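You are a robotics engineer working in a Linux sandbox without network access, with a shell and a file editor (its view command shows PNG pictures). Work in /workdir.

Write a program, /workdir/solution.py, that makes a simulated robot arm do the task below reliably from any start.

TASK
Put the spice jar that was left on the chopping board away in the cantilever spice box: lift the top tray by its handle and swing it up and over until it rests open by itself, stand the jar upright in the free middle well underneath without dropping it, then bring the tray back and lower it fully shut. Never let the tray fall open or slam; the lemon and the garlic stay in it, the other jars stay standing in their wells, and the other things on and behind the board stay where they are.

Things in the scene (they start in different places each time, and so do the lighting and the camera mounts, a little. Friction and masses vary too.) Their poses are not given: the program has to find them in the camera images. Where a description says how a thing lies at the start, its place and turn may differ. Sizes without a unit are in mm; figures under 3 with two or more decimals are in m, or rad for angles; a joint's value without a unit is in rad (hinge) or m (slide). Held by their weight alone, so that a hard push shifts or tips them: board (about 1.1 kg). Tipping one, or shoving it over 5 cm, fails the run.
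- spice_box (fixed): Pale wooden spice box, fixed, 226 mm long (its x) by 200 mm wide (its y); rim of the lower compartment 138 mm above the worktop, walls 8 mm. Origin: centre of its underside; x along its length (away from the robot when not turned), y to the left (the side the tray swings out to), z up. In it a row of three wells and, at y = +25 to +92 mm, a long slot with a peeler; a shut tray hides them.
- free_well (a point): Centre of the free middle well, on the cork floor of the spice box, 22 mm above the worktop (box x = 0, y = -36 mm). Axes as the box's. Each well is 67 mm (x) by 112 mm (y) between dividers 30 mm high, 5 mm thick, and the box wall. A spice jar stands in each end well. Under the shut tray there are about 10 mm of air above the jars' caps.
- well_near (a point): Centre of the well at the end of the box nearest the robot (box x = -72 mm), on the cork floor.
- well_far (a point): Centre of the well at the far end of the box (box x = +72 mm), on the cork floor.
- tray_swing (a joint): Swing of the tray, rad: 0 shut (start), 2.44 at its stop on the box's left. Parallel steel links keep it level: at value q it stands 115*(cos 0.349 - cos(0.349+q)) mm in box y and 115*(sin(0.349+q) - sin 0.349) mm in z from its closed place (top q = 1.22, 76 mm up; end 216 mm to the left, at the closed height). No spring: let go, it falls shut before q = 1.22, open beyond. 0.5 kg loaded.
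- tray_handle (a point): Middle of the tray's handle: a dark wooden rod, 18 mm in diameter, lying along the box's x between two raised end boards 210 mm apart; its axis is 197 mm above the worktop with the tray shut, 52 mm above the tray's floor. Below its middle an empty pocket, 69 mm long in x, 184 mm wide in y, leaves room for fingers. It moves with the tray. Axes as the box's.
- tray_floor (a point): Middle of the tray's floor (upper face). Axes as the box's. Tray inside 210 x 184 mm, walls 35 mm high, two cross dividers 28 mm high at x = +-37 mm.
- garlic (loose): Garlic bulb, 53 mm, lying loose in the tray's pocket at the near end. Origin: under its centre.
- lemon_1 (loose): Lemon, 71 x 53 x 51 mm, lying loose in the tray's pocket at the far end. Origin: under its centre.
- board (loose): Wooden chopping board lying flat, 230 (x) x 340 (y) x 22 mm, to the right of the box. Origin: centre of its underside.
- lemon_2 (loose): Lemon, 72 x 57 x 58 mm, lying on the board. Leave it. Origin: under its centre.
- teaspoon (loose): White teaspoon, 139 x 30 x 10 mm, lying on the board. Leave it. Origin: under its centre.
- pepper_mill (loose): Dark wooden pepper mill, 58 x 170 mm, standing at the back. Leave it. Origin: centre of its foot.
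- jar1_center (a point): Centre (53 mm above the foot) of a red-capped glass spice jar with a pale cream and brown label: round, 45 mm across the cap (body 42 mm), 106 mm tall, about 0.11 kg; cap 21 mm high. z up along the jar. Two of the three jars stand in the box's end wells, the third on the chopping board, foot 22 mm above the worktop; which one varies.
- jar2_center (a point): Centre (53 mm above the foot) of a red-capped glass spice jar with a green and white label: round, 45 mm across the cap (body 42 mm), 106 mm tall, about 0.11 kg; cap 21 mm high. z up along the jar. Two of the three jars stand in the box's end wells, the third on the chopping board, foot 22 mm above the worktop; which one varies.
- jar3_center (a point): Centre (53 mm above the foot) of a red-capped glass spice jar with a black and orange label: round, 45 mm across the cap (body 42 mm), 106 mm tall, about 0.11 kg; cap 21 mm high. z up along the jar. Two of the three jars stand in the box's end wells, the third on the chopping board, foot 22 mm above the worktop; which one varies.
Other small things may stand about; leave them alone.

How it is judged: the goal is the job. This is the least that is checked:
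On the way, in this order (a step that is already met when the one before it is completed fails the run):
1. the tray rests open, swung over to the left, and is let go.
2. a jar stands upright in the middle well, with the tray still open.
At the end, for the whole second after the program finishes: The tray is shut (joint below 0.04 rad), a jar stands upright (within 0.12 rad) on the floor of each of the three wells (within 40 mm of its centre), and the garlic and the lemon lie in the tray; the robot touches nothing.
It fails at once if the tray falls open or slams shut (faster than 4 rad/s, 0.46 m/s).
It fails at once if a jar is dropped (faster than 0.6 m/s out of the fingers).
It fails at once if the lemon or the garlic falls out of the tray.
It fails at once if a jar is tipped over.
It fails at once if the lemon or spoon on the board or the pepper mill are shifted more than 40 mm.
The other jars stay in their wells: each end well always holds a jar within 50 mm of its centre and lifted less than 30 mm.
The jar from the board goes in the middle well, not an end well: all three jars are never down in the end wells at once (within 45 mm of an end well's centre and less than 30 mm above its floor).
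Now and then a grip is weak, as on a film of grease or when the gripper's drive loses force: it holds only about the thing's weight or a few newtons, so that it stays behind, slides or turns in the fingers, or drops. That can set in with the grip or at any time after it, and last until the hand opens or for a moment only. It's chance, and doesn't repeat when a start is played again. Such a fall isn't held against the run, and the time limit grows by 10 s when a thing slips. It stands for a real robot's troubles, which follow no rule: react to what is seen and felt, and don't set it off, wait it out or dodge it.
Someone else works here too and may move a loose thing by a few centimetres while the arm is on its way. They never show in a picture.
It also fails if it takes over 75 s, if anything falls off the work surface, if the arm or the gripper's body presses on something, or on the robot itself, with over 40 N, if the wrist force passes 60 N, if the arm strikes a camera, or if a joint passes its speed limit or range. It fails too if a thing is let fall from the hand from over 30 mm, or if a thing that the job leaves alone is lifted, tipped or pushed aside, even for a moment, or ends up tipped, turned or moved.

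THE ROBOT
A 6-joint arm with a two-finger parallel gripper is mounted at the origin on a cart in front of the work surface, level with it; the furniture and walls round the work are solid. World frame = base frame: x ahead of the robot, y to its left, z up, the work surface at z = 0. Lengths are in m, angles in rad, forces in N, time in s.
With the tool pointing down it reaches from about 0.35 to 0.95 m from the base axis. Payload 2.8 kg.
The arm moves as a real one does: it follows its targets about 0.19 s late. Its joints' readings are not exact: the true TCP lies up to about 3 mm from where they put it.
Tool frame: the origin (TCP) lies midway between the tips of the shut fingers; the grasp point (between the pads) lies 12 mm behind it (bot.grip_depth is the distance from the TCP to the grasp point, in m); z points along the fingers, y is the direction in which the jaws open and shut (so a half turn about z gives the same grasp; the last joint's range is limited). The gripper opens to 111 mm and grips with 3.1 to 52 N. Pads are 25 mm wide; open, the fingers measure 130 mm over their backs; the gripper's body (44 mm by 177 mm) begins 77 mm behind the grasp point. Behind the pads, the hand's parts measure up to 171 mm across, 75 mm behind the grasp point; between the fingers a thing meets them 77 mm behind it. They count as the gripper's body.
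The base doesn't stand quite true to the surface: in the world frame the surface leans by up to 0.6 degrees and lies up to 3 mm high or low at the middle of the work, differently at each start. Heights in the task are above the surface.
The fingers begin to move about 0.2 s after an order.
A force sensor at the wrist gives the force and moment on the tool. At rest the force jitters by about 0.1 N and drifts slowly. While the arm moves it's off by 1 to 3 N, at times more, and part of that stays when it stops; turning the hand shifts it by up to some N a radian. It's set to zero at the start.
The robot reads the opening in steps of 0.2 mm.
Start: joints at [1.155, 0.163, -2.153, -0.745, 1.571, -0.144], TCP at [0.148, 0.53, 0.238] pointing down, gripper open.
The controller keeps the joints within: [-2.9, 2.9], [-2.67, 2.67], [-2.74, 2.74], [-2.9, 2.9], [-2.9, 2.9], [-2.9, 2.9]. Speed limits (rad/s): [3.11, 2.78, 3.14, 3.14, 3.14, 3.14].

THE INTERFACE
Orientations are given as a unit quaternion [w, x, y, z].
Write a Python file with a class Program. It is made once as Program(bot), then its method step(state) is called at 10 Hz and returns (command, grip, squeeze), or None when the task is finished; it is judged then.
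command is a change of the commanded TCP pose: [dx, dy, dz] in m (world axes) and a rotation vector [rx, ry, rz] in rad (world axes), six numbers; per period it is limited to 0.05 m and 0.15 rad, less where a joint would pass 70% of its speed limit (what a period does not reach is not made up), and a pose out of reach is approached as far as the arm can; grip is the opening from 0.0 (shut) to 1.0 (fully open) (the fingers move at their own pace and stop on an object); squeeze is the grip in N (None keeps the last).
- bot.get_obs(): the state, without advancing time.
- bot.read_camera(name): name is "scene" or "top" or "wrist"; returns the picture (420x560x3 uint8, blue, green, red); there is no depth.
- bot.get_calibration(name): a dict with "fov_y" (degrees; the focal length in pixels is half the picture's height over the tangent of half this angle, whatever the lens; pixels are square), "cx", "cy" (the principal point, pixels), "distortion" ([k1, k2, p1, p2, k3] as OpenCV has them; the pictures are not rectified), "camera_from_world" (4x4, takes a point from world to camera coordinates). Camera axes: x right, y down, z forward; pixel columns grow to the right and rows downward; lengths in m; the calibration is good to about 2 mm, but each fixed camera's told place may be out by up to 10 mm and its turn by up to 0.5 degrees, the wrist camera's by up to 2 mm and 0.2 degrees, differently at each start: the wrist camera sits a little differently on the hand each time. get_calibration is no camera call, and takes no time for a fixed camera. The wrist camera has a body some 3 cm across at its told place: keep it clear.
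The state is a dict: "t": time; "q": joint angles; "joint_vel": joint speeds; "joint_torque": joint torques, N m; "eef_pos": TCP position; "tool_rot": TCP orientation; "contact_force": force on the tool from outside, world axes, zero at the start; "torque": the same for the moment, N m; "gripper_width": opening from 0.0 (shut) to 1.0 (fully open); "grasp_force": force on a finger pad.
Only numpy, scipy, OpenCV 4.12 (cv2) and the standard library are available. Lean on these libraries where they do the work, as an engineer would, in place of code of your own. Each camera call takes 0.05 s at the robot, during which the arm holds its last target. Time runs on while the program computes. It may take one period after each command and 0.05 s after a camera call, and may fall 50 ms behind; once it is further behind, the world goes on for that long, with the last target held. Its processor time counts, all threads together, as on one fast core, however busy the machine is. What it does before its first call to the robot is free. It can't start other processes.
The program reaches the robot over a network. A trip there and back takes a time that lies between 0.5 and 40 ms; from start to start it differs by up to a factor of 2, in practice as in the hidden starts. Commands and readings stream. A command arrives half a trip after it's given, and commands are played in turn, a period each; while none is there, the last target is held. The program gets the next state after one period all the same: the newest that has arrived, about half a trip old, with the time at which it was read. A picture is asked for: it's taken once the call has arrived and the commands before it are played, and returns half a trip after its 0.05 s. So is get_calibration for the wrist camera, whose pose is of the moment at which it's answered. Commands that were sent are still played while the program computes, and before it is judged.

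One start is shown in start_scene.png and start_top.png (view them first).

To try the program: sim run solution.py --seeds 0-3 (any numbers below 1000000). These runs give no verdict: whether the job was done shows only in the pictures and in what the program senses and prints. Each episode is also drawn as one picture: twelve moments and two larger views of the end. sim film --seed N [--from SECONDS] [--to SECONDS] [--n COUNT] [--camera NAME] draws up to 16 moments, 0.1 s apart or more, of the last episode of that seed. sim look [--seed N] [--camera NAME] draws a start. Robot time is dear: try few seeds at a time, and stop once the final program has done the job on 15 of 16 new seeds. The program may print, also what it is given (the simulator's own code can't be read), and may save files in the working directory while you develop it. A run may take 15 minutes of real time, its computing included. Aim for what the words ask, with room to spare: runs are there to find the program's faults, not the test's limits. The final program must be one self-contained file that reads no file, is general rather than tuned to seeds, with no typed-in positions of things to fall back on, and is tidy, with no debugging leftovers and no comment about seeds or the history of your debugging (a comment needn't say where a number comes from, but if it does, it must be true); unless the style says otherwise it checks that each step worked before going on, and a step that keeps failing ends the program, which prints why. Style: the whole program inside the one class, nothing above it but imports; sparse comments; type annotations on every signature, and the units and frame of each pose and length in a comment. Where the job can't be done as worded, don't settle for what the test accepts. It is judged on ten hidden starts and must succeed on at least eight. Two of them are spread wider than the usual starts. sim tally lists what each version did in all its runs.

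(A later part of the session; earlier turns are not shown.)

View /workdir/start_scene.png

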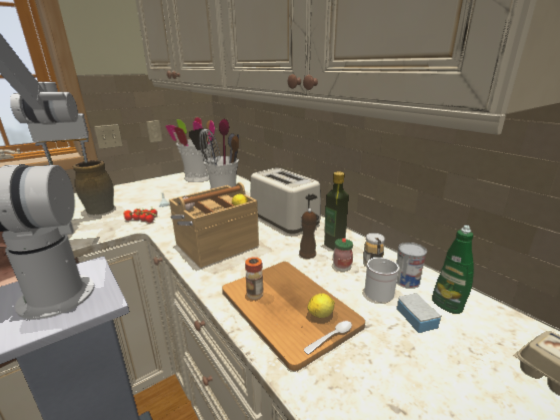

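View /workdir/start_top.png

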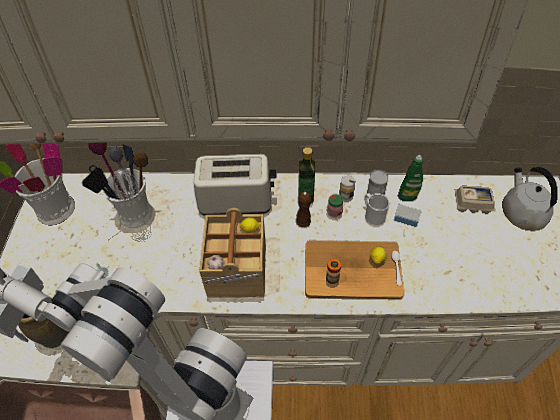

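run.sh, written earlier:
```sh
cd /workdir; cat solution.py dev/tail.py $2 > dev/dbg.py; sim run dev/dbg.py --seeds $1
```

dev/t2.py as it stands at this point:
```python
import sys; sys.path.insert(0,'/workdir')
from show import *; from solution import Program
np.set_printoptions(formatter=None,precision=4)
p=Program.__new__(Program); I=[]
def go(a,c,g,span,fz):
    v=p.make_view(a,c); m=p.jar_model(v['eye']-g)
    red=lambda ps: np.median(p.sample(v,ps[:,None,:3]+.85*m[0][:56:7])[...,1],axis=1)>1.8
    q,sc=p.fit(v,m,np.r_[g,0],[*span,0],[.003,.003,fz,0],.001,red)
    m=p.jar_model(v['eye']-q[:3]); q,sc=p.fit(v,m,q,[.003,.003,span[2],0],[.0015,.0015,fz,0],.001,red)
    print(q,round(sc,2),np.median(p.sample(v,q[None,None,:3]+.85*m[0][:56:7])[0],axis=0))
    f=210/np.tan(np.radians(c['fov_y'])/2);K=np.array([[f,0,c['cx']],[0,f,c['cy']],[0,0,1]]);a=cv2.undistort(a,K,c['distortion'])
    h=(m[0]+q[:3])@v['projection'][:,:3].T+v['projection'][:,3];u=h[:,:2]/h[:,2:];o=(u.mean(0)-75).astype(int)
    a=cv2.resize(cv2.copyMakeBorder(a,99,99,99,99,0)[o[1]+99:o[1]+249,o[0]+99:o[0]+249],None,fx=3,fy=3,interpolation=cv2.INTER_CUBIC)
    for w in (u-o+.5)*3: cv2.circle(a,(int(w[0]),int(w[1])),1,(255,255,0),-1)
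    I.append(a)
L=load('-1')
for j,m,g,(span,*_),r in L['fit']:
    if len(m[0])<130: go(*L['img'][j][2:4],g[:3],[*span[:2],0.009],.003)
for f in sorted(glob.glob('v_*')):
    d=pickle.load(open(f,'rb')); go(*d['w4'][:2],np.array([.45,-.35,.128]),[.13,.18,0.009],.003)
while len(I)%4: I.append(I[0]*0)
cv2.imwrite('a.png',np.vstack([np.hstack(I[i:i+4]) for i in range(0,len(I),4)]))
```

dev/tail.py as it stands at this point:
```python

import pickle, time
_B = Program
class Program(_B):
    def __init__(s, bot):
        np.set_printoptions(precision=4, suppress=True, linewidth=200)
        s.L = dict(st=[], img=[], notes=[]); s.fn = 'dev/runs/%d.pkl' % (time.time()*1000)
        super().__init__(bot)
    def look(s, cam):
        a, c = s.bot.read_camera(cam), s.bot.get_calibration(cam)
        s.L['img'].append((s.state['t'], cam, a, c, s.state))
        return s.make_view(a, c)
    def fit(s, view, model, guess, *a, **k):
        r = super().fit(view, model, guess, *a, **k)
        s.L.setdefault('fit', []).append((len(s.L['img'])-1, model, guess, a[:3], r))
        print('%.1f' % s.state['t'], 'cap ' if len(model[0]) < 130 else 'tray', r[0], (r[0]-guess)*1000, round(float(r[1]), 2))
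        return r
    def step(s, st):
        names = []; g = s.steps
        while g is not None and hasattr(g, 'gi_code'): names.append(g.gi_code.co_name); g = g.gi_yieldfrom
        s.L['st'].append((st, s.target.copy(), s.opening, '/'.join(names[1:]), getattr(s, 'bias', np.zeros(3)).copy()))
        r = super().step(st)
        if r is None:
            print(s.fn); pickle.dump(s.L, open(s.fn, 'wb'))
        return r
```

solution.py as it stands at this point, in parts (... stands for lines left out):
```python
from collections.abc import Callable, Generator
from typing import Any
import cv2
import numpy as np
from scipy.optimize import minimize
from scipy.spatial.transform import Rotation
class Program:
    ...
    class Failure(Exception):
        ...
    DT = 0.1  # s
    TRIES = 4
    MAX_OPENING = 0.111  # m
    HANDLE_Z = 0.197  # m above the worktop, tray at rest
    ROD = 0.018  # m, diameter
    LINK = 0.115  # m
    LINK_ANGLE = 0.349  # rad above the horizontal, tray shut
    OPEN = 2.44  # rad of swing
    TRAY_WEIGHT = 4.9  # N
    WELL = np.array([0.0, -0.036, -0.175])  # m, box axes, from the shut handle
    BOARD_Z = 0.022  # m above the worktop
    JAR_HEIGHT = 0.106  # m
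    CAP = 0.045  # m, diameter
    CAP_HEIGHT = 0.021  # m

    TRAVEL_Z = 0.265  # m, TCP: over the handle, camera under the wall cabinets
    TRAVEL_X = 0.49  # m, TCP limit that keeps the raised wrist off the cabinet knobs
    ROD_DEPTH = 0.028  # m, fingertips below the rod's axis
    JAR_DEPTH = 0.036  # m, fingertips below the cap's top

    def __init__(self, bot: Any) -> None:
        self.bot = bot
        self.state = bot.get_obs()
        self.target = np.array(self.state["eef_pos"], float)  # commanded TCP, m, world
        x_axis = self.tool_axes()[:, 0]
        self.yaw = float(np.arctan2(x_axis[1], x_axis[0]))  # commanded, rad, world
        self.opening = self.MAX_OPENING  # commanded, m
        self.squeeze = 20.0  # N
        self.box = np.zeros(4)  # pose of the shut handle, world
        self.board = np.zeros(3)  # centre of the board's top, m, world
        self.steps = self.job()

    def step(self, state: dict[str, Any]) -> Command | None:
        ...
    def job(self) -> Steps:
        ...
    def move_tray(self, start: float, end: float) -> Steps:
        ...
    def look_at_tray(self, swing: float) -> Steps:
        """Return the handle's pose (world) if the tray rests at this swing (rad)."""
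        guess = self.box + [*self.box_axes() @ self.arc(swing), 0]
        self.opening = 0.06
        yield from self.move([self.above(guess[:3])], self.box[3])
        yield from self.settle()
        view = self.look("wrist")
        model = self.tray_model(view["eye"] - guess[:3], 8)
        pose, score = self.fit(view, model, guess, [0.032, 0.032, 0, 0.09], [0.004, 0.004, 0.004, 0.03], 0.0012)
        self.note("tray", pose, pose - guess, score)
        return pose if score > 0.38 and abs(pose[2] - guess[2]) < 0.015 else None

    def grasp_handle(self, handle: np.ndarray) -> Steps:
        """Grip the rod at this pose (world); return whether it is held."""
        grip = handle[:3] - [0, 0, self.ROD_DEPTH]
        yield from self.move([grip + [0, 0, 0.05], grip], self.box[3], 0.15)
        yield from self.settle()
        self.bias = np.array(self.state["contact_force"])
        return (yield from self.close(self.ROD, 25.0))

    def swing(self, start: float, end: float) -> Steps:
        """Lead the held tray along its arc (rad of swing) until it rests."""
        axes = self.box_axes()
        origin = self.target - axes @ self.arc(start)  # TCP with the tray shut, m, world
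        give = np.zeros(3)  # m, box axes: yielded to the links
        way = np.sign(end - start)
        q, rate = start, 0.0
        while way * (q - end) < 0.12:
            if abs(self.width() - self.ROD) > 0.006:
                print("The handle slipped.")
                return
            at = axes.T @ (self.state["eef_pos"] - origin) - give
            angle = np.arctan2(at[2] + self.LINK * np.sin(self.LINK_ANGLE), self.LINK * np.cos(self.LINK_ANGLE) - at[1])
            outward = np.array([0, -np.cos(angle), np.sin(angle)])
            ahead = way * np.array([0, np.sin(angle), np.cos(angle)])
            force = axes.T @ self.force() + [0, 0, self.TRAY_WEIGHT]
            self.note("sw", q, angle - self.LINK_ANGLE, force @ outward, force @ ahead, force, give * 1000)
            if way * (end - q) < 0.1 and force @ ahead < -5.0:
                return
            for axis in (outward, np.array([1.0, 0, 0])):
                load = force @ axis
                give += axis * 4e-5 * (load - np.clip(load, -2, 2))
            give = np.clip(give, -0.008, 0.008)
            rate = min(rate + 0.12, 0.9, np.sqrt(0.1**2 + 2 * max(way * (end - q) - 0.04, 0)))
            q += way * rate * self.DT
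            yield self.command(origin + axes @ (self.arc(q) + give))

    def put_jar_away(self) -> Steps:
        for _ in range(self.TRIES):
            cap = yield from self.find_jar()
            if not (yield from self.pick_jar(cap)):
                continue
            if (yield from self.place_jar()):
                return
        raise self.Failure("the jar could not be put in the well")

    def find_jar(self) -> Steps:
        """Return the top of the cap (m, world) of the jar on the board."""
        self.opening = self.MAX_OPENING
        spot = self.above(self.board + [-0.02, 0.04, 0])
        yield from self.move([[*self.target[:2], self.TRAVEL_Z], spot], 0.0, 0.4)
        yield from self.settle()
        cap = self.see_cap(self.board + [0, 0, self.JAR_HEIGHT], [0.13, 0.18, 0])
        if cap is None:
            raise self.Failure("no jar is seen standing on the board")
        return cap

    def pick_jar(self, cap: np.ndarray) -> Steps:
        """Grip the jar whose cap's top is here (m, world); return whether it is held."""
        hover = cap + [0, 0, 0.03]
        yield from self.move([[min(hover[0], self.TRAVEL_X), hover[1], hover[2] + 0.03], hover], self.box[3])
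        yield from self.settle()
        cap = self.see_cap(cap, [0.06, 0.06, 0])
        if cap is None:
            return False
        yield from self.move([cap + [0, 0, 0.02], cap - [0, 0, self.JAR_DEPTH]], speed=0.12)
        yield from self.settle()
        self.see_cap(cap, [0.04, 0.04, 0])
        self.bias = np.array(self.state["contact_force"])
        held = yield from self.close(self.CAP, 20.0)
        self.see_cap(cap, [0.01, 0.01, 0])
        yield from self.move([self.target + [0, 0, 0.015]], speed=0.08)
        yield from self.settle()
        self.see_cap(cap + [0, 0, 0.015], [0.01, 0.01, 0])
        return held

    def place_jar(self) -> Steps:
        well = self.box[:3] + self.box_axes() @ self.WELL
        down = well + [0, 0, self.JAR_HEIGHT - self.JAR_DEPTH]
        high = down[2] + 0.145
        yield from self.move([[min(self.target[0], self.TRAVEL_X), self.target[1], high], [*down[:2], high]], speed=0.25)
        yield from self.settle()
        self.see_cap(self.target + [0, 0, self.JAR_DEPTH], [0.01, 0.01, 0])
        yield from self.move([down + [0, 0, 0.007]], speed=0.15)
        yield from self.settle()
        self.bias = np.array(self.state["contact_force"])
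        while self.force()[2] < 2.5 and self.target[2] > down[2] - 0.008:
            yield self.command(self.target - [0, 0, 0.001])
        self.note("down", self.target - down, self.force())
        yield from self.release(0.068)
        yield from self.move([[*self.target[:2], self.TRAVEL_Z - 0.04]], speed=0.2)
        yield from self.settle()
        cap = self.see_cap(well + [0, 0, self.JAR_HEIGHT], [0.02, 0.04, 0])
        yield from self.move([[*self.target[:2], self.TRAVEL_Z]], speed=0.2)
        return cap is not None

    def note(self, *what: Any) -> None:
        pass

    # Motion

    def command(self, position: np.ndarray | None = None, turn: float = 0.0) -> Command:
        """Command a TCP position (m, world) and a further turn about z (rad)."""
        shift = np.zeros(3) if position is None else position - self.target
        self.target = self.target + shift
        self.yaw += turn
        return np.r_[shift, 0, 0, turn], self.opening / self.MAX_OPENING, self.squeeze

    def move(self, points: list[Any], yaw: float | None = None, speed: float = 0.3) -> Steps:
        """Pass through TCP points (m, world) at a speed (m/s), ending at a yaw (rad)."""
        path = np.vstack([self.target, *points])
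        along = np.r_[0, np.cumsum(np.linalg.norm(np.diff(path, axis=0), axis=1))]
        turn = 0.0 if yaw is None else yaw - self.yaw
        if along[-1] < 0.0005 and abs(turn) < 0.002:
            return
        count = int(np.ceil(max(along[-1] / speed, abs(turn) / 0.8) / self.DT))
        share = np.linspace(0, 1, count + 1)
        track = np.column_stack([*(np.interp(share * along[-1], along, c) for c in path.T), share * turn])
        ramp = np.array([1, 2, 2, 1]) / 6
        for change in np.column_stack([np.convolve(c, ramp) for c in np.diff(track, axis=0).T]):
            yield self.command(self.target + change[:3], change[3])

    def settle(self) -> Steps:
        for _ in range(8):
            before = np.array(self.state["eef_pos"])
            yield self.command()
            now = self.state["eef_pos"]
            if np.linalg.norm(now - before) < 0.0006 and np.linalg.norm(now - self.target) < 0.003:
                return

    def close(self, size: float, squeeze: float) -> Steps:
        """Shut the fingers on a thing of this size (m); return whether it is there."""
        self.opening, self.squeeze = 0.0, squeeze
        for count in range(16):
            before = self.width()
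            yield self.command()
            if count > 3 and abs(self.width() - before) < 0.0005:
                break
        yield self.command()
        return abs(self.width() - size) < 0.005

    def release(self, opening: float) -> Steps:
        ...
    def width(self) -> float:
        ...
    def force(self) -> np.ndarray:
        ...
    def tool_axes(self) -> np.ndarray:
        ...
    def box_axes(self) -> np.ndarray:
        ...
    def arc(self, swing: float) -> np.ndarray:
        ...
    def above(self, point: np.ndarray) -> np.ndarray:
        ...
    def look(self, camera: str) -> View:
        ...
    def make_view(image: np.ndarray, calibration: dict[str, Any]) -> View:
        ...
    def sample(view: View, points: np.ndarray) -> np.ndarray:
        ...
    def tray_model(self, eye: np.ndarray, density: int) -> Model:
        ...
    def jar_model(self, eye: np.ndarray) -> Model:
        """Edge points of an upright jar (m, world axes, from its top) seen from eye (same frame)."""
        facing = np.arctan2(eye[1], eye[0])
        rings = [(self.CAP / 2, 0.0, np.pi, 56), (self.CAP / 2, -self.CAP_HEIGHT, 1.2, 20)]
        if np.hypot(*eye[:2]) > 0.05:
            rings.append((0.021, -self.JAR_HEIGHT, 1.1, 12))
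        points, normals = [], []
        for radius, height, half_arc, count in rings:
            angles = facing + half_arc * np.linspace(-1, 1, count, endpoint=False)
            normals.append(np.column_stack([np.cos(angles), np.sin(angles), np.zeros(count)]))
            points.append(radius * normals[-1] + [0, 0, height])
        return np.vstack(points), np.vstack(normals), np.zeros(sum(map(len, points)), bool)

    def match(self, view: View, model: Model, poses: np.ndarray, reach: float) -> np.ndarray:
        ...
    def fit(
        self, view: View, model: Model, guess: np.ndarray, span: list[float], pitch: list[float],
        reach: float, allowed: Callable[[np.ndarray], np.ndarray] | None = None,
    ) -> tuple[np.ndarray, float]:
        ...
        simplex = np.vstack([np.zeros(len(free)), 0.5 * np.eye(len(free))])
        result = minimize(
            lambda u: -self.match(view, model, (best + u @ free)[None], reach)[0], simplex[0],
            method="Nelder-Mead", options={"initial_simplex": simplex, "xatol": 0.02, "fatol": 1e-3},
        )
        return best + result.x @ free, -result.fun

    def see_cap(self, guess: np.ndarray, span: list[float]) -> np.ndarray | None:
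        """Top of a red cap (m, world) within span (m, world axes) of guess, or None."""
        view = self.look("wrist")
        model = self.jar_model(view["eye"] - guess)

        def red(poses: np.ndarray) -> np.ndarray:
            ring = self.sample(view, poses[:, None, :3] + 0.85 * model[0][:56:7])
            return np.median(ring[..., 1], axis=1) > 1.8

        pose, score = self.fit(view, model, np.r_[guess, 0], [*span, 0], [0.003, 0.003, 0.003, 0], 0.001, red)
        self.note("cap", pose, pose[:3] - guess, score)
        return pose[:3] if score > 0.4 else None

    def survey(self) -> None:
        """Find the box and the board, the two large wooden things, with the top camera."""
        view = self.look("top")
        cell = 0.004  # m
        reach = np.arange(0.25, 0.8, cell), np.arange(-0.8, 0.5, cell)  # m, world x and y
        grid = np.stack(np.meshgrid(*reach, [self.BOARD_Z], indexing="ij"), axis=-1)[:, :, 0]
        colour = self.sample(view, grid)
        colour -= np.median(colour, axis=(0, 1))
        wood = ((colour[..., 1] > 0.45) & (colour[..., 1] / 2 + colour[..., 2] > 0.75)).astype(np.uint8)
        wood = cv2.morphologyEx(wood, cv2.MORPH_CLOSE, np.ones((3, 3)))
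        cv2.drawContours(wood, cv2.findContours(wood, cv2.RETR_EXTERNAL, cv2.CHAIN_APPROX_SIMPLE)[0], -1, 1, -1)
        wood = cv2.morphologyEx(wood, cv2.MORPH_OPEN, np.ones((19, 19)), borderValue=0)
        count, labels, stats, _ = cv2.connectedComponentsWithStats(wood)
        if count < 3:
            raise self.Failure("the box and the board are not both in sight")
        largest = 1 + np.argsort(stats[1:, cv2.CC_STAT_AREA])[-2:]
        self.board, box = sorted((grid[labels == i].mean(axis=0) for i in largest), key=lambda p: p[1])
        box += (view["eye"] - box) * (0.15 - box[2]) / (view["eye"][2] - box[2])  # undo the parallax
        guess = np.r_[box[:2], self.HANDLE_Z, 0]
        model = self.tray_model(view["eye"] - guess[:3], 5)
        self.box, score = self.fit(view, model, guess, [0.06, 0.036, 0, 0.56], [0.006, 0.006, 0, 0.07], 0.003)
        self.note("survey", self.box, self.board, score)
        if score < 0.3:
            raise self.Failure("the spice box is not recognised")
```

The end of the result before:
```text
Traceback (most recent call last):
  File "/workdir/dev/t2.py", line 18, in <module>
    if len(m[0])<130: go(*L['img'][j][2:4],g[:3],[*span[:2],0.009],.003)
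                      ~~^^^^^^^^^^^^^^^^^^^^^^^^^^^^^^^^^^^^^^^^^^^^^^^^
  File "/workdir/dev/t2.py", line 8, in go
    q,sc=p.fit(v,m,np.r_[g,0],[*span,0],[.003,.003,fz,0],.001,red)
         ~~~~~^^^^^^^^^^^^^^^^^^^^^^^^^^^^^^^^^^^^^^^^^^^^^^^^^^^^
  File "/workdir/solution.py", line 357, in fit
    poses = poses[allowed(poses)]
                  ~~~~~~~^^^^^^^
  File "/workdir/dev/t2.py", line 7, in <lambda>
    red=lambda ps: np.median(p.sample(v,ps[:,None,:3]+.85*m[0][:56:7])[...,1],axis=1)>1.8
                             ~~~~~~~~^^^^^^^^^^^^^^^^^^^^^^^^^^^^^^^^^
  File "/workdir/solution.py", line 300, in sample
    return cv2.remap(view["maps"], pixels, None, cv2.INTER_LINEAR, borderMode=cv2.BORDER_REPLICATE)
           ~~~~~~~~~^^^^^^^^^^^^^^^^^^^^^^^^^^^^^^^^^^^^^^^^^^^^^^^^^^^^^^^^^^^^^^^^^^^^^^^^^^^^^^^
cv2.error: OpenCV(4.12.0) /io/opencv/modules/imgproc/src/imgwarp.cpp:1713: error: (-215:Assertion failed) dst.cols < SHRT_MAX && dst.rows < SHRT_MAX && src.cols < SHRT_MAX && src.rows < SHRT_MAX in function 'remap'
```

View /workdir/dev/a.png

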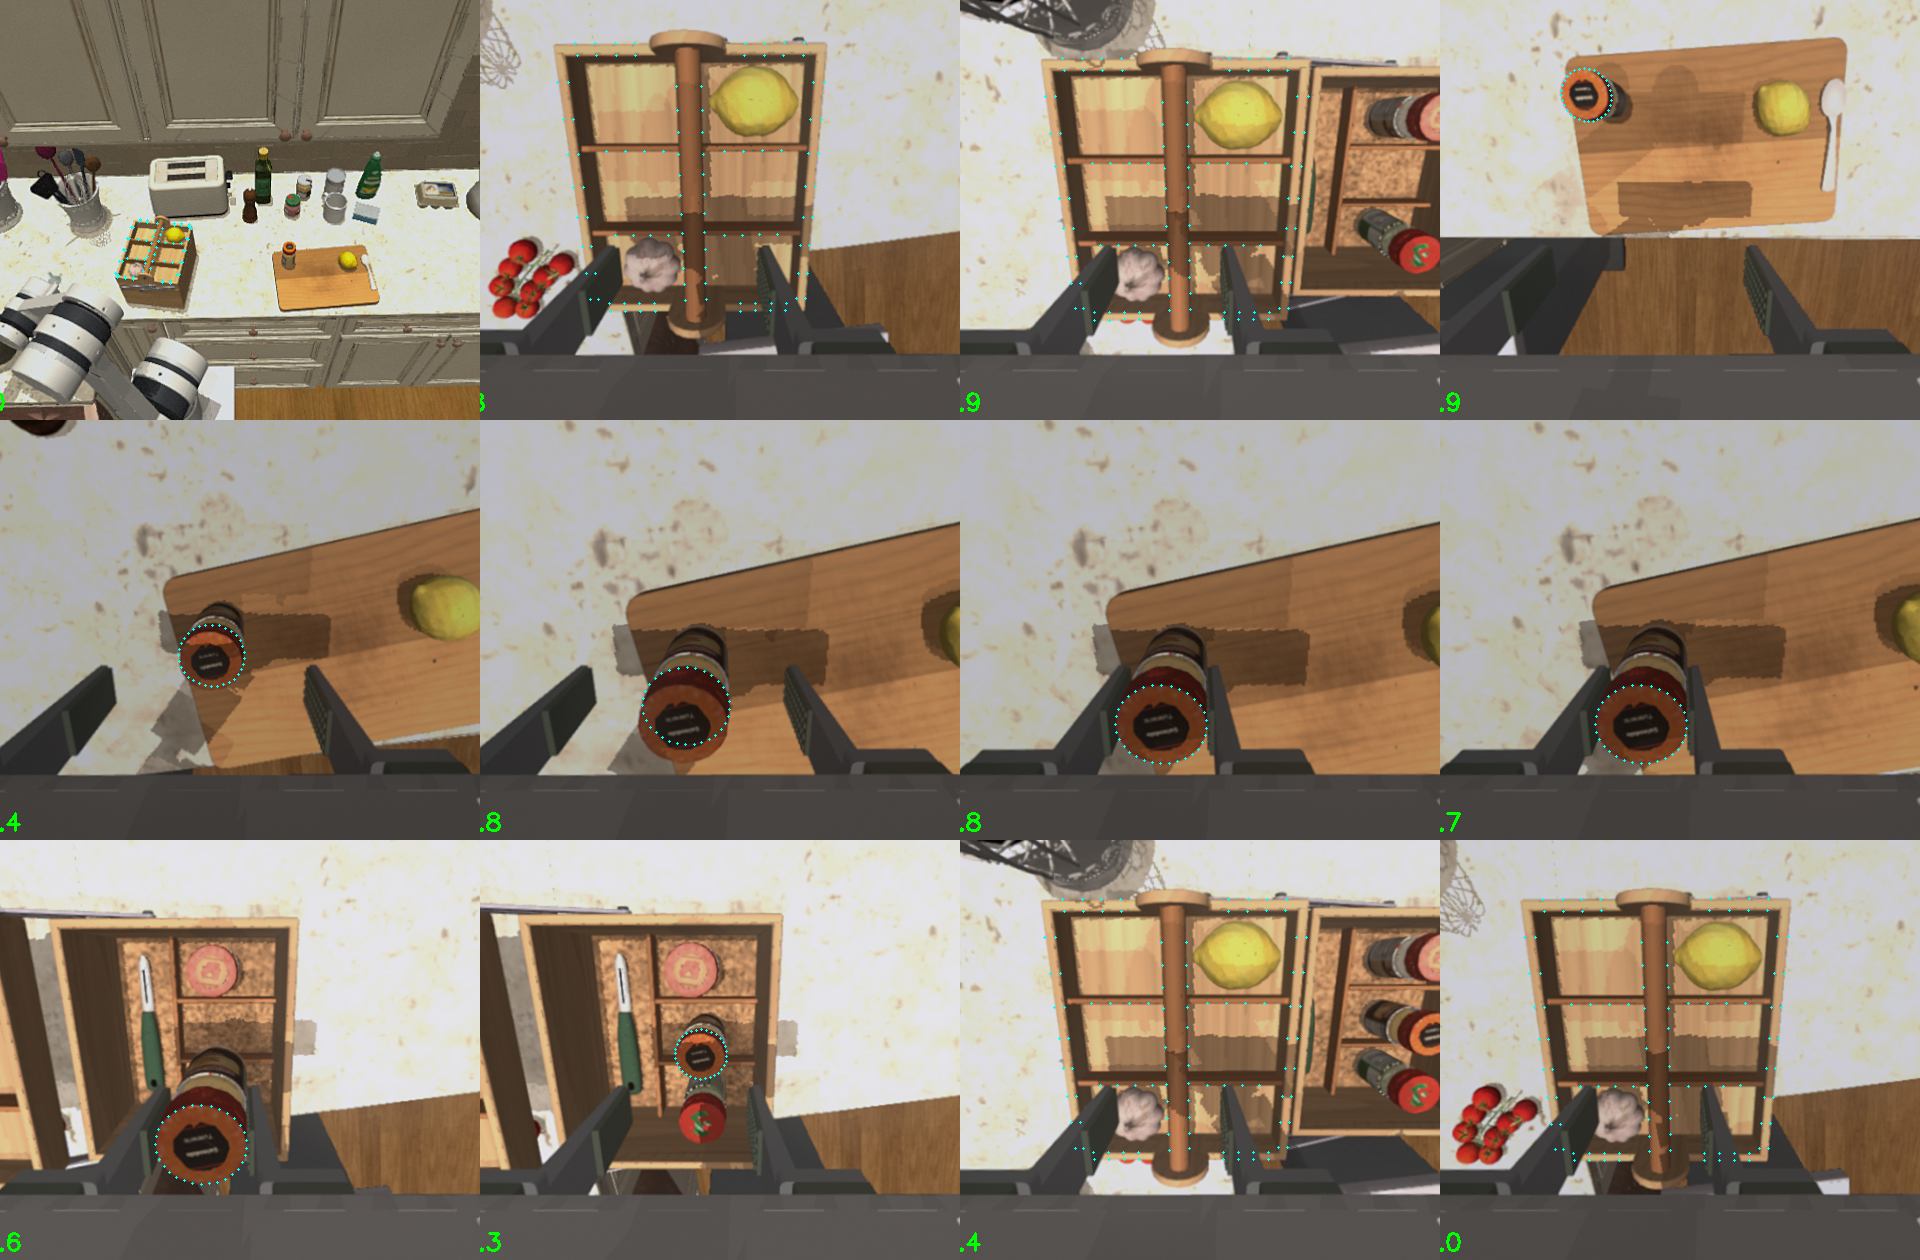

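```bash
cd /workdir/dev; python3 - <<'E'
s=open('t2.py').read()
s=s.replace("p.fit(v,m,np.r_[g,0],[*span,0],[.003,.003,fz,0],.001,red)","p.fit(v,tuple(x[:56] for x in m),np.r_[g,0],[*span,0],[.003,.003,0,0],.001,red)")
s=s.replace("[.003,.003,span[2],0],[.0015,.0015,fz,0]","[.012,.012,span[2],0],[.0015,.0015,fz,0]")
open('t2.py','w').write(s)
E
python3 t2.py
```

View /workdir/dev/a.png

```text
[ 0.5036 -0.3458  0.1171  0.    ] 0.63 [2.5646 2.6585 1.3489]
[ 0.5011 -0.3473  0.1222  0.    ] 0.64 [1.9623 2.8354 1.1782]
[ 0.4997 -0.3464  0.1228  0.    ] 0.66 [1.8499 2.7803 1.1901]
[ 0.5012 -0.346   0.1246  0.    ] 0.69 [1.8085 2.8732 1.2242]
[ 0.4999 -0.3448  0.1383  0.    ] 0.69 [1.8099 2.8831 1.1889]
[0.4562 0.06   0.2686 0.    ] 0.72 [2.0078 2.9089 1.244 ]
[0.4573 0.0597 0.1208 0.    ] 0.63 [2.0469 2.9399 1.2199]
[ 0.4896 -0.3511  0.1165  0.    ] 0.81 [2.4346 5.1195 0.4304]
[ 0.5249 -0.1919  0.1221  0.    ] 0.66 [2.5111 2.2115 0.3364]
[ 0.5105 -0.3482  0.1174  0.    ] 0.8 [2.3218 5.1688 0.4163]
[ 0.3926 -0.3472  0.1142  0.    ] 0.67 [1.8378 4.1739 0.4995]
```

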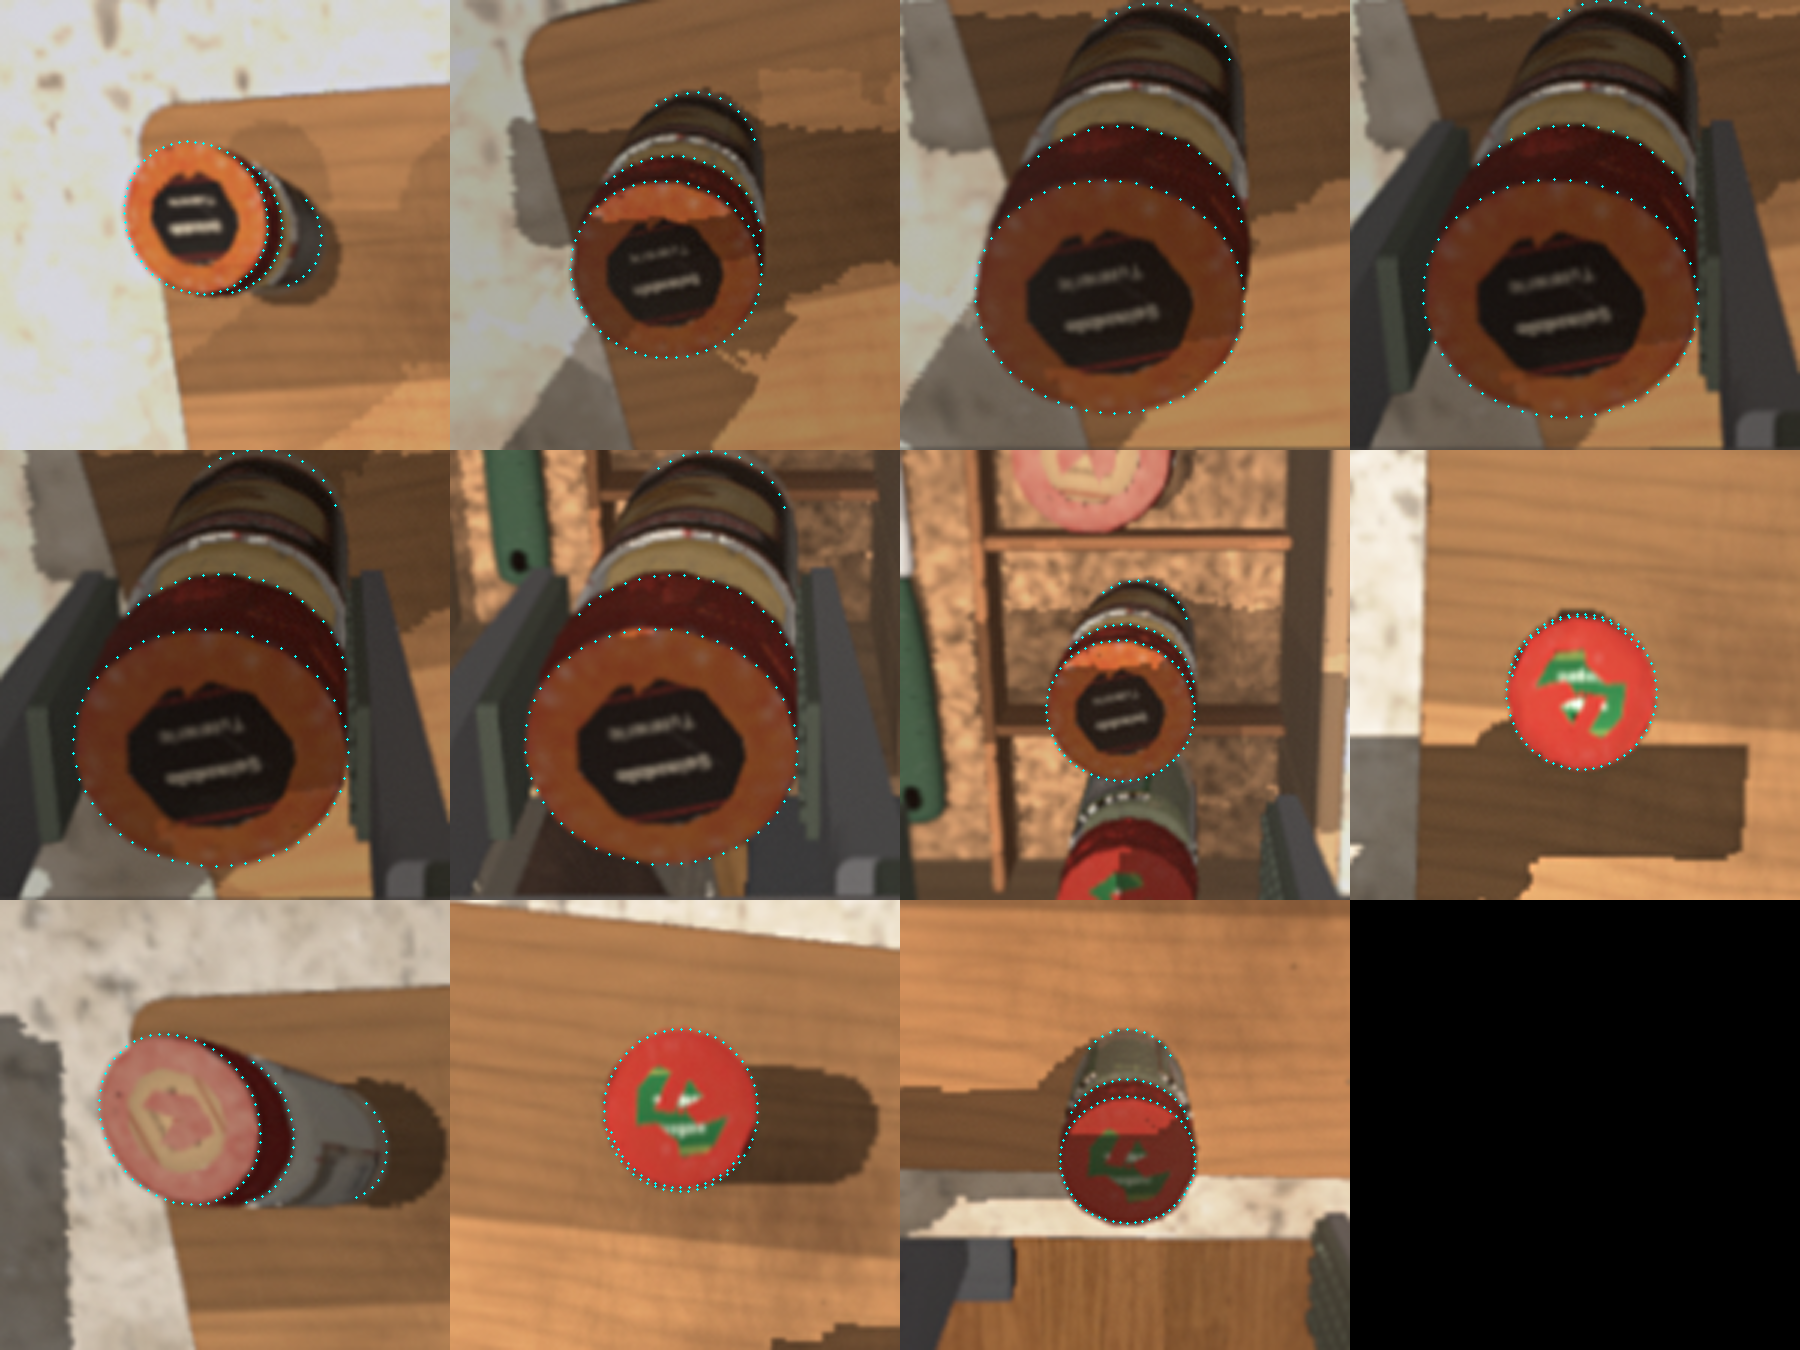

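```bash
cd /workdir; python3 - <<'E'
s=open('solution.py').read()
def rep(a,b,new):
    global s
    i=s.index(a); j=s.index(b); s=s[:i]+new+s[j:]
rep("    def grasp_handle","    # Motion",'''    def grasp_handle(self, handle: np.ndarray) -> Steps:
        """Grip the rod at this pose (world); return whether it is held."""
        grip = handle[:3] - [0, 0, self.ROD_DEPTH]
        if not (yield from self.descend([grip + [0, 0, 0.05], grip], 0.12)):
            return False
        return (yield from self.close(self.ROD, self.ROD_SQUEEZE))

    def swing(self, start: float, end: float) -> Steps:
        """Lead the held tray along its arc (rad of swing) until it rests."""
        axes = self.box_axes()
        origin = self.target - axes @ self.arc(start)  # TCP with the tray shut, m, world
        give = np.zeros(3)  # m, box axes: yielded to the links
        way = np.sign(end - start)
        q, rate = start, 0.0
        while way * (q - end) < 0.12:
            if abs(self.width() - self.ROD) > 0.006:
                print("The handle slipped.")
                return
            at = axes.T @ (self.state["eef_pos"] - origin) - give
            angle = np.arctan2(at[2] + self.LINK * np.sin(self.LINK_ANGLE), self.LINK * np.cos(self.LINK_ANGLE) - at[1])
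            outward = np.array([0, -np.cos(angle), np.sin(angle)])
            ahead = way * np.array([0, np.sin(angle), np.cos(angle)])
            force = axes.T @ self.force() + [0, 0, self.TRAY_WEIGHT]
            if way * (end - q) < 0.1 and force @ ahead < -4.0:
                yield self.command(self.target + [0, 0, 0.001])
                return
            for axis in (outward, np.array([1.0, 0, 0])):
                load = force @ axis
                give += axis * 2.5e-5 * (load - np.clip(load, -2, 2))
            give = np.clip(give, -0.006, 0.006)
            rate = min(rate + 0.08, 0.62, np.sqrt(0.07**2 + 1.2 * max(way * (end - q) - 0.03, 0)))
            q += way * rate * self.DT
            yield self.command(origin + axes @ (self.arc(q) + give))

    def put_jar_away(self) -> Steps:
        for _ in range(self.TRIES):
            cap = yield from self.find_jar()
            if (yield from self.pick_jar(cap)) and (yield from self.place_jar()):
                return
        raise self.Failure("the jar could not be put in the well")

    def find_jar(self) -> Steps:
        """Return the top of the cap (m, world) of the jar on the board."""
        self.opening = self.MAX_OPENING
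        spot = self.above(self.board + [-0.02, 0.04, 0])
        yield from self.move([self.above(self.target + [0.01, 0, 0]), spot], 0.0, 0.4)
        yield from self.settle()
        cap = self.see_jar(self.board + [0, 0, self.JAR_HEIGHT], [0.14, 0.19, 0])
        if cap is None:
            raise self.Failure("no jar is seen standing on the board")
        return cap

    def pick_jar(self, cap: np.ndarray) -> Steps:
        """Grip the jar whose cap's top is here (m, world); return whether it is held."""
        hover = cap + [0, 0, 0.03]
        yield from self.move([[min(hover[0], self.TRAVEL_X), hover[1], hover[2] + 0.03], hover], self.box[3])
        yield from self.settle()
        cap = self.see_jar(cap, [0.06, 0.06, 0])
        if cap is None or not (yield from self.descend([cap + [0, 0, 0.02], cap - [0, 0, self.JAR_DEPTH]], 0.1)):
            return False
        cap = self.see_jar(cap, [0.04, 0.04, 0])
        if cap is None:
            return False
        if np.linalg.norm((cap - self.target)[:2]) > 0.004:
            yield from self.move([[*cap[:2], self.target[2]]], speed=0.08)
            yield from self.settle()
        held = yield from self.close(self.CAP, self.JAR_SQUEEZE)
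        if held:
            standing = self.target
            depth = cap[2] - self.state["eef_pos"][2]
            yield from self.move([standing + [0, 0, 0.012]], speed=0.06)
            yield from self.settle()
            grip = self.jar_in_hand()
            if grip is not None and depth - grip[2] < 0.005:
                return True
            print("The jar slips in the fingers; gripping again.")
            yield from self.lower(standing[2])
        yield from self.release(self.MAX_OPENING)
        return False

    def place_jar(self) -> Steps:
        well = self.box[:3] + self.box_axes() @ self.WELL
        down = well + [0, 0, self.JAR_HEIGHT - self.JAR_DEPTH]
        high = down[2] + 0.155
        yield from self.move([[min(self.target[0], self.TRAVEL_X), self.target[1], high], [*down[:2], high]], speed=0.25)
        yield from self.settle()
        grip = self.jar_in_hand()
        if grip is None:
            print("The jar is lost.")
            return False
        down = well + [0, 0, self.JAR_HEIGHT] - grip
        yield from self.descend([[*down[:2], high - 0.01], down + [0, 0, 0.005]], 0.14)
        yield from self.lower(down[2] - 0.008)
        yield from self.release(0.068)
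        yield from self.move([[*self.target[:2], self.TRAVEL_Z - 0.04]], speed=0.2)
        yield from self.settle()
        cap = self.see_jar(well + [0, 0, self.JAR_HEIGHT], [0.02, 0.04, 0])
        yield from self.move([[*self.target[:2], self.TRAVEL_Z]], speed=0.2)
        return cap is not None

    def jar_in_hand(self) -> np.ndarray | None:
        """The held cap's top from the TCP (m, world axes), or None if it is gone."""
        if self.width() < self.CAP - 0.008:
            return None
        tcp = np.array(self.state["eef_pos"])
        cap = self.see_jar(tcp + [0, 0, self.JAR_DEPTH - 0.015], [0.006, 0.006, 0.021])
        return None if cap is None else cap - tcp

''')
rep("    def move(","    def settle",'''    def move(
        self, points: list[Any], yaw: float | None = None, speed: float = 0.3,
        until: Callable[[], bool] = lambda: False,
    ) -> Steps:
        """Pass through TCP points (m, world) at a speed (m/s) to a yaw (rad); False if cut short."""
        path = np.vstack([self.target, *points])
        along = np.r_[0, np.cumsum(np.linalg.norm(np.diff(path, axis=0), axis=1))]
        turn = 0.0 if yaw is None else yaw - self.yaw
        if along[-1] < 0.0005 and abs(turn) < 0.002:
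            return True
        count = int(np.ceil(max(along[-1] / speed, abs(turn) / 0.8) / self.DT))
        share = np.linspace(0, 1, count + 1)
        track = np.column_stack([*(np.interp(share * along[-1], along, c) for c in path.T), share * turn])
        ramp = np.array([1, 2, 2, 1]) / 6
        for change in np.column_stack([np.convolve(c, ramp) for c in np.diff(track, axis=0).T]):
            if until():
                return False
            yield self.command(self.target + change[:3], change[3])
        return True

    def descend(self, points: list[Any], speed: float) -> Steps:
        """Move down through TCP points (m, world); back off and return False on a knock."""
        self.bias = np.array(self.state["contact_force"])
        clear = yield from self.move(points, speed=speed, until=lambda: self.force()[2] > 7.0)
        if not clear:
            print("Something is in the way.")
            yield self.command(self.state["eef_pos"] + [0, 0, 0.01])
        yield from self.settle()
        return clear

    def lower(self, lowest: float) -> Steps:
        """Creep down until the held thing stands, the TCP at most to this height (m, world)."""
        self.bias = np.array(self.state["contact_force"])
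        while self.target[2] > lowest:
            if self.force()[2] > 3.0:
                yield self.command(self.target + [0, 0, 0.0015])
                return
            yield self.command(self.target - [0, 0, 0.0008])

''')
rep("    def see_cap","    def survey",'''    def see_jar(self, guess: np.ndarray, span: list[float]) -> np.ndarray | None:
        """Top of an upright jar (m, world) within span (m, world axes) of guess, or None."""
        view = self.look("wrist")
        points, normals, redder = self.jar_model(view["eye"] - guess)
        top = points[:, 2] == 0

        def red(poses: np.ndarray) -> np.ndarray:
            ring = self.sample(view, poses[:, None, :3] + 0.85 * points[top][::7])
            return np.median(ring[..., 1] - ring[..., 2], axis=1) > 0.45

        pitch = [0.003, 0.003, 0.003 if span[2] else 0, 0]
        pose, _ = self.fit(view, (points[top], normals[top], redder[top]), np.r_[guess, 0], [*span, 0], pitch, 0.001, red)
        model = self.jar_model(view["eye"] - pose[:3])
        pose, score = self.fit(view, model, pose, [0.012, 0.012, 0.009, 0], [0.0015, 0.0015, 0.003, 0], 0.001, red)
        return pose[:3] if score > 0.5 else None

''')
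s=s.replace("rings = [(self.CAP / 2, 0.0, np.pi, 56), (self.CAP / 2, -self.CAP_HEIGHT, 1.2, 20)]","rings = [(0.0218, 0.0, np.pi, 56), (0.0218, -self.CAP_HEIGHT, 1.2, 20)]").replace("(0.021, -self.JAR_HEIGHT","(0.02, -self.JAR_HEIGHT")
s=s.replace("    JAR_DEPTH = 0.036  # m, fingertips below the cap's top\n","    JAR_DEPTH = 0.036  # m, fingertips below the cap's top\n    ROD_SQUEEZE = 12.0  # N: light, so that the rod slides before the links load the wrist\n    JAR_SQUEEZE = 15.0  # N\n")
s=s.replace("ROD_DEPTH = 0.028","ROD_DEPTH = 0.026")
s=s.replace("        self.opening, self.squeeze = 0.0, squeeze\n","        self.opening, self.squeeze = 0.0, squeeze\n        self.bias = np.array(self.state[\"contact_force\"])\n")
s=s.replace("        self.box = np.zeros(4)","        self.bias = np.zeros(3)  # N, world: force reading that counts as no load\n        self.box = np.zeros(4)")
s=''.join(l for l in s.splitlines(True) if 'self.note(' not in l)
open('solution.py','w').write(s)
t=open('dev/tail.py').read()
t=t.replace("        print('%.1f' % s","        if len(model[0]) != 56: print('%.1f' % s")
t=t.replace("            print(s.fn)","""            ph = {}
            for st_, _, _, nm, _ in s.L['st']:
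                k = nm.split('/')[-1]; ph[k] = max(ph.get(k, 0), round(float(np.linalg.norm(st_['contact_force']))))
            print(ph)
            print(s.fn)""")
open('dev/tail.py','w').write(t)
E
sed -i 's/if j==i:/if j==i and len(m[0])!=56:/; s/(5,410)/(50,410)/' dev/show.py
bash dev/run.sh 10-13
```

```text
seed 10: ran (51.23 s, 0.53 s of it while the program computed)
  peaks (forces smoothed over 0.04 s; joint_speed as a share of its limit): {'wrist_N': 24.7, 'joint_speed': 0.42}
  printed:
    0.0 tray [ 0.4817 -0.0124  0.197  -0.1194] [ -10.7727    1.112     0.     -119.4466] 0.43
    3.1 tray [ 0.4777 -0.0138  0.1966 -0.1249] [-3.9757 -1.3474 -0.4435 -5.4707] 0.51
    13.5 tray [ 0.504   0.2008  0.1969 -0.1257] [-0.6426  0.2643 -0.036  -0.8238] 0.52
    16.0 cap  [ 0.38   -0.3309  0.125   0.    ] [-1.5561  0.4852 -3.0201  0.    ] 0.69
    17.1 cap  [ 0.3807 -0.3304  0.1264  0.    ] [ 0.7626 -0.6677  1.4471  0.    ] 0.71
    18.6 cap  [ 0.3809 -0.3303  0.1274  0.    ] [-7.5381  2.6375  0.9768  0.    ] 0.72
    20.5 cap  [ 0.3845 -0.3274  0.126   0.    ] [ 2.1121 -1.4033  4.4896  0.    ] 0.57
    The jar slips in the fingers; gripping again.
    24.5 cap  [ 0.3812 -0.3283  0.1254  0.    ] [-1.4454  0.3719 -2.6134  0.    ] 0.69
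    25.9 cap  [ 0.3819 -0.3279  0.1269  0.    ] [ 0.636  -0.4873  1.5014  0.    ] 0.71
    27.4 cap  [ 0.3823 -0.3276  0.1279  0.    ] [-7.2876  2.79    1.0114  0.    ] 0.72
    29.3 cap  [ 0.3821 -0.3233  0.1389  0.    ] [-2.8829  0.3439 15.0474  0.    ] 0.73
    31.9 cap  [ 0.4734 -0.0464  0.2834  0.    ] [-3.1083  0.2902 14.9838  0.    ] 0.73
    36.9 cap  [ 0.4745 -0.0506  0.1288  0.    ] [ 0.2307 -0.1544  1.2453  0.    ] 0.69
    39.1 tray [ 0.5045  0.201   0.1971 -0.1259] [-0.1563  0.4682  0.1462 -0.9778] 0.52
    49.7 tray [ 0.4775 -0.0136  0.1966 -0.1243] [-0.1657  0.1656  0.0501  0.6386] 0.5
    Done: the jar stands in the middle well and the tray is shut.
    {'': 0, 'move': 4, 'settle': 2, 'close': 28, 'swing': 25, 'release': 21, 'lower': 15}
    dev/runs/1799218890097.pkl
seed 11: ran (42.84 s, 0.55 s of it while the program computed)
  peaks (forces smoothed over 0.04 s; joint_speed as a share of its limit): {'wrist_N': 22.6, 'joint_speed': 0.31}
  printed:
    0.0 tray [ 0.4505 -0.016   0.197  -0.1611] [ -10.3497    4.0533    0.     -161.1235] 0.45
    3.0 tray [ 0.466  -0.017   0.1895 -0.1672] [15.4744 -0.9905 -7.5161 -6.0283] 0.5
    14.0 tray [ 0.5016  0.1965  0.1887 -0.1684] [-0.3433  0.4412 -1.2144 -1.203 ] 0.49
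    16.5 cap  [ 0.5264 -0.2832  0.1236  0.    ] [ 0.4478  1.193  -4.394   0.    ] 0.64
    18.1 cap  [ 0.5268 -0.2804  0.1227  0.    ] [-0.3714  0.0891 -0.8844  0.    ] 0.67
    19.5 cap  [ 0.5258 -0.2794  0.1215  0.    ] [-0.7262  0.4244 -1.2445  0.    ] 0.71
    21.3 cap  [ 0.525  -0.2779  0.1328  0.    ] [-0.2168  0.1431 -0.3253  0.    ] 0.72
    23.7 cap  [ 0.4595 -0.0512  0.2752  0.    ] [ 0.1769 -0.2929  0.4104  0.    ] 0.75
    28.6 cap  [ 0.4611 -0.0525  0.1211  0.    ] [ 0.1845 -0.0898  0.6005  0.    ] 0.63
    30.9 tray [ 0.5018  0.1965  0.1887 -0.1677] [-0.1765  0.5241 -1.167  -0.5238] 0.5
    41.4 tray [ 0.4659 -0.0166  0.1894 -0.1678] [-0.1215  0.3729 -0.0358 -0.6652] 0.49
    Done: the jar stands in the middle well and the tray is shut.
    {'': 0, 'move': 5, 'settle': 2, 'close': 16, 'swing': 23, 'release': 21, 'lower': 14}
    dev/runs/1799218889844.pkl
seed 12: ran (41.95 s, 0.66 s of it while the program computed)
  peaks (forces smoothed over 0.04 s; joint_speed as a share of its limit): {'wrist_N': 30.58, 'joint_speed': 0.31}
  printed:
    0.0 tray [ 0.445   0.1579  0.197  -0.1132] [ -16.7486   14.8026    0.     -113.2036] 0.51
    3.1 tray [ 0.4422  0.1543  0.1933 -0.1169] [-2.7995 -3.586  -3.6777 -3.6721] 0.54
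    13.4 tray [ 0.4666  0.3692  0.1921 -0.116 ] [-0.7538  0.4247 -1.5718  0.8482] 0.54
    16.1 cap  [ 0.4499 -0.2549  0.1281  0.    ] [-1.2645  0.6852  0.1007  0.    ] 0.62
    17.5 cap  [ 0.4487 -0.2534  0.1255  0.    ] [-1.2244  0.4665 -2.6348  0.    ] 0.68
    18.9 cap  [ 0.4481 -0.253   0.1255  0.    ] [-0.0634 -0.0608  0.0709  0.    ] 0.74
    20.8 cap  [ 0.447  -0.2497  0.1365  0.    ] [-1.172   0.2958 -1.4225  0.    ] 0.76
    23.6 cap  [0.4375 0.1202 0.2804 0.    ] [-5.919   1.8685  6.0915  0.    ] 0.74
    28.3 cap  [0.4394 0.1182 0.1259 0.    ] [ 0.4083 -0.5719  1.6009  0.    ] 0.66
    30.5 tray [ 0.4666  0.3694  0.1921 -0.1165] [-0.8106  0.5989 -1.6575  0.408 ] 0.55
    40.5 tray [ 0.4418  0.1545  0.1935 -0.1168] [-0.356   0.1988  0.1848  0.1042] 0.55
    Done: the jar stands in the middle well and the tray is shut.
    {'': 0, 'move': 4, 'settle': 2, 'close': 26, 'swing': 30, 'release': 25, 'lower': 2}
    dev/runs/1799218888418.pkl
seed 13: ran (50.93 s, 1.04 s of it while the program computed)
  peaks (forces smoothed over 0.04 s; joint_speed as a share of its limit): {'wrist_N': 29.12, 'joint_speed': 0.35}
  printed:
    0.0 tray [ 0.498   0.1161  0.197  -0.0826] [-13.1272  -2.3941   0.     -82.6475] 0.45
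    3.3 tray [ 0.4807  0.1073  0.1972 -0.0883] [-17.2459  -8.8063   0.2312  -5.6369] 0.48
    13.5 tray [ 0.4989  0.3228  0.1973 -0.0881] [-0.8924  0.3151 -0.3306  0.1796] 0.5
    16.2 cap  [ 0.4921 -0.2766  0.1305  0.    ] [ 0.1006 -0.0086  2.4835  0.    ] 0.78
    17.6 cap  [ 0.4911 -0.275   0.1266  0.    ] [-6.2354  1.612  -3.9003  0.    ] 0.66
    19.1 cap  [ 0.4911 -0.2748  0.1276  0.    ] [ 0.7905 -0.3494  0.9848  0.    ] 0.67
    21.0 cap  [ 0.4927 -0.2733  0.1233  0.    ] [ 0.951  -0.0547  1.8567  0.    ] 0.52
    The jar slips in the fingers; gripping again.
    25.0 cap  [ 0.4932 -0.2773  0.1306  0.    ] [ 0.1765 -0.0516  2.5948  0.    ] 0.78
    26.6 cap  [ 0.4924 -0.2759  0.1273  0.    ] [-5.7119  1.5318 -3.2742  0.    ] 0.66
    28.0 cap  [ 0.4923 -0.2756  0.1277  0.    ] [ 0.3618 -0.174   0.3416  0.    ] 0.67
    29.8 cap  [ 0.4912 -0.2743  0.1391  0.    ] [-1.7835  0.5637 17.1212  0.    ] 0.69
    32.7 cap  [0.4783 0.0716 0.2852 0.    ] [-2.9311  0.7251 14.6248  0.    ] 0.69
    37.3 cap  [0.4786 0.0708 0.1293 0.    ] [ 0.1035 -0.1463  1.0499  0.    ] 0.66
    39.6 tray [ 0.4991  0.323   0.1972 -0.0884] [-0.6972  0.507  -0.4223 -0.1499] 0.5
    49.5 tray [ 0.4802  0.1073  0.1974 -0.0885] [-0.4759  0.0379  0.1477 -0.2407] 0.51
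    Done: the jar stands in the middle well and the tray is shut.
    {'': 0, 'move': 5, 'settle': 2, 'close': 11, 'swing': 29, 'release': 29, 'lower': 13}
    dev/runs/1799218889318.pkl
seed 10 drawn, picture: /workdir/pics/film_11_10.png
seed 11 drawn, picture: /workdir/pics/film_11_11.png
seed 12 drawn, picture: /workdir/pics/film_11_12.png
seed 13 drawn, picture: /workdir/pics/film_11_13.png
4 run
```

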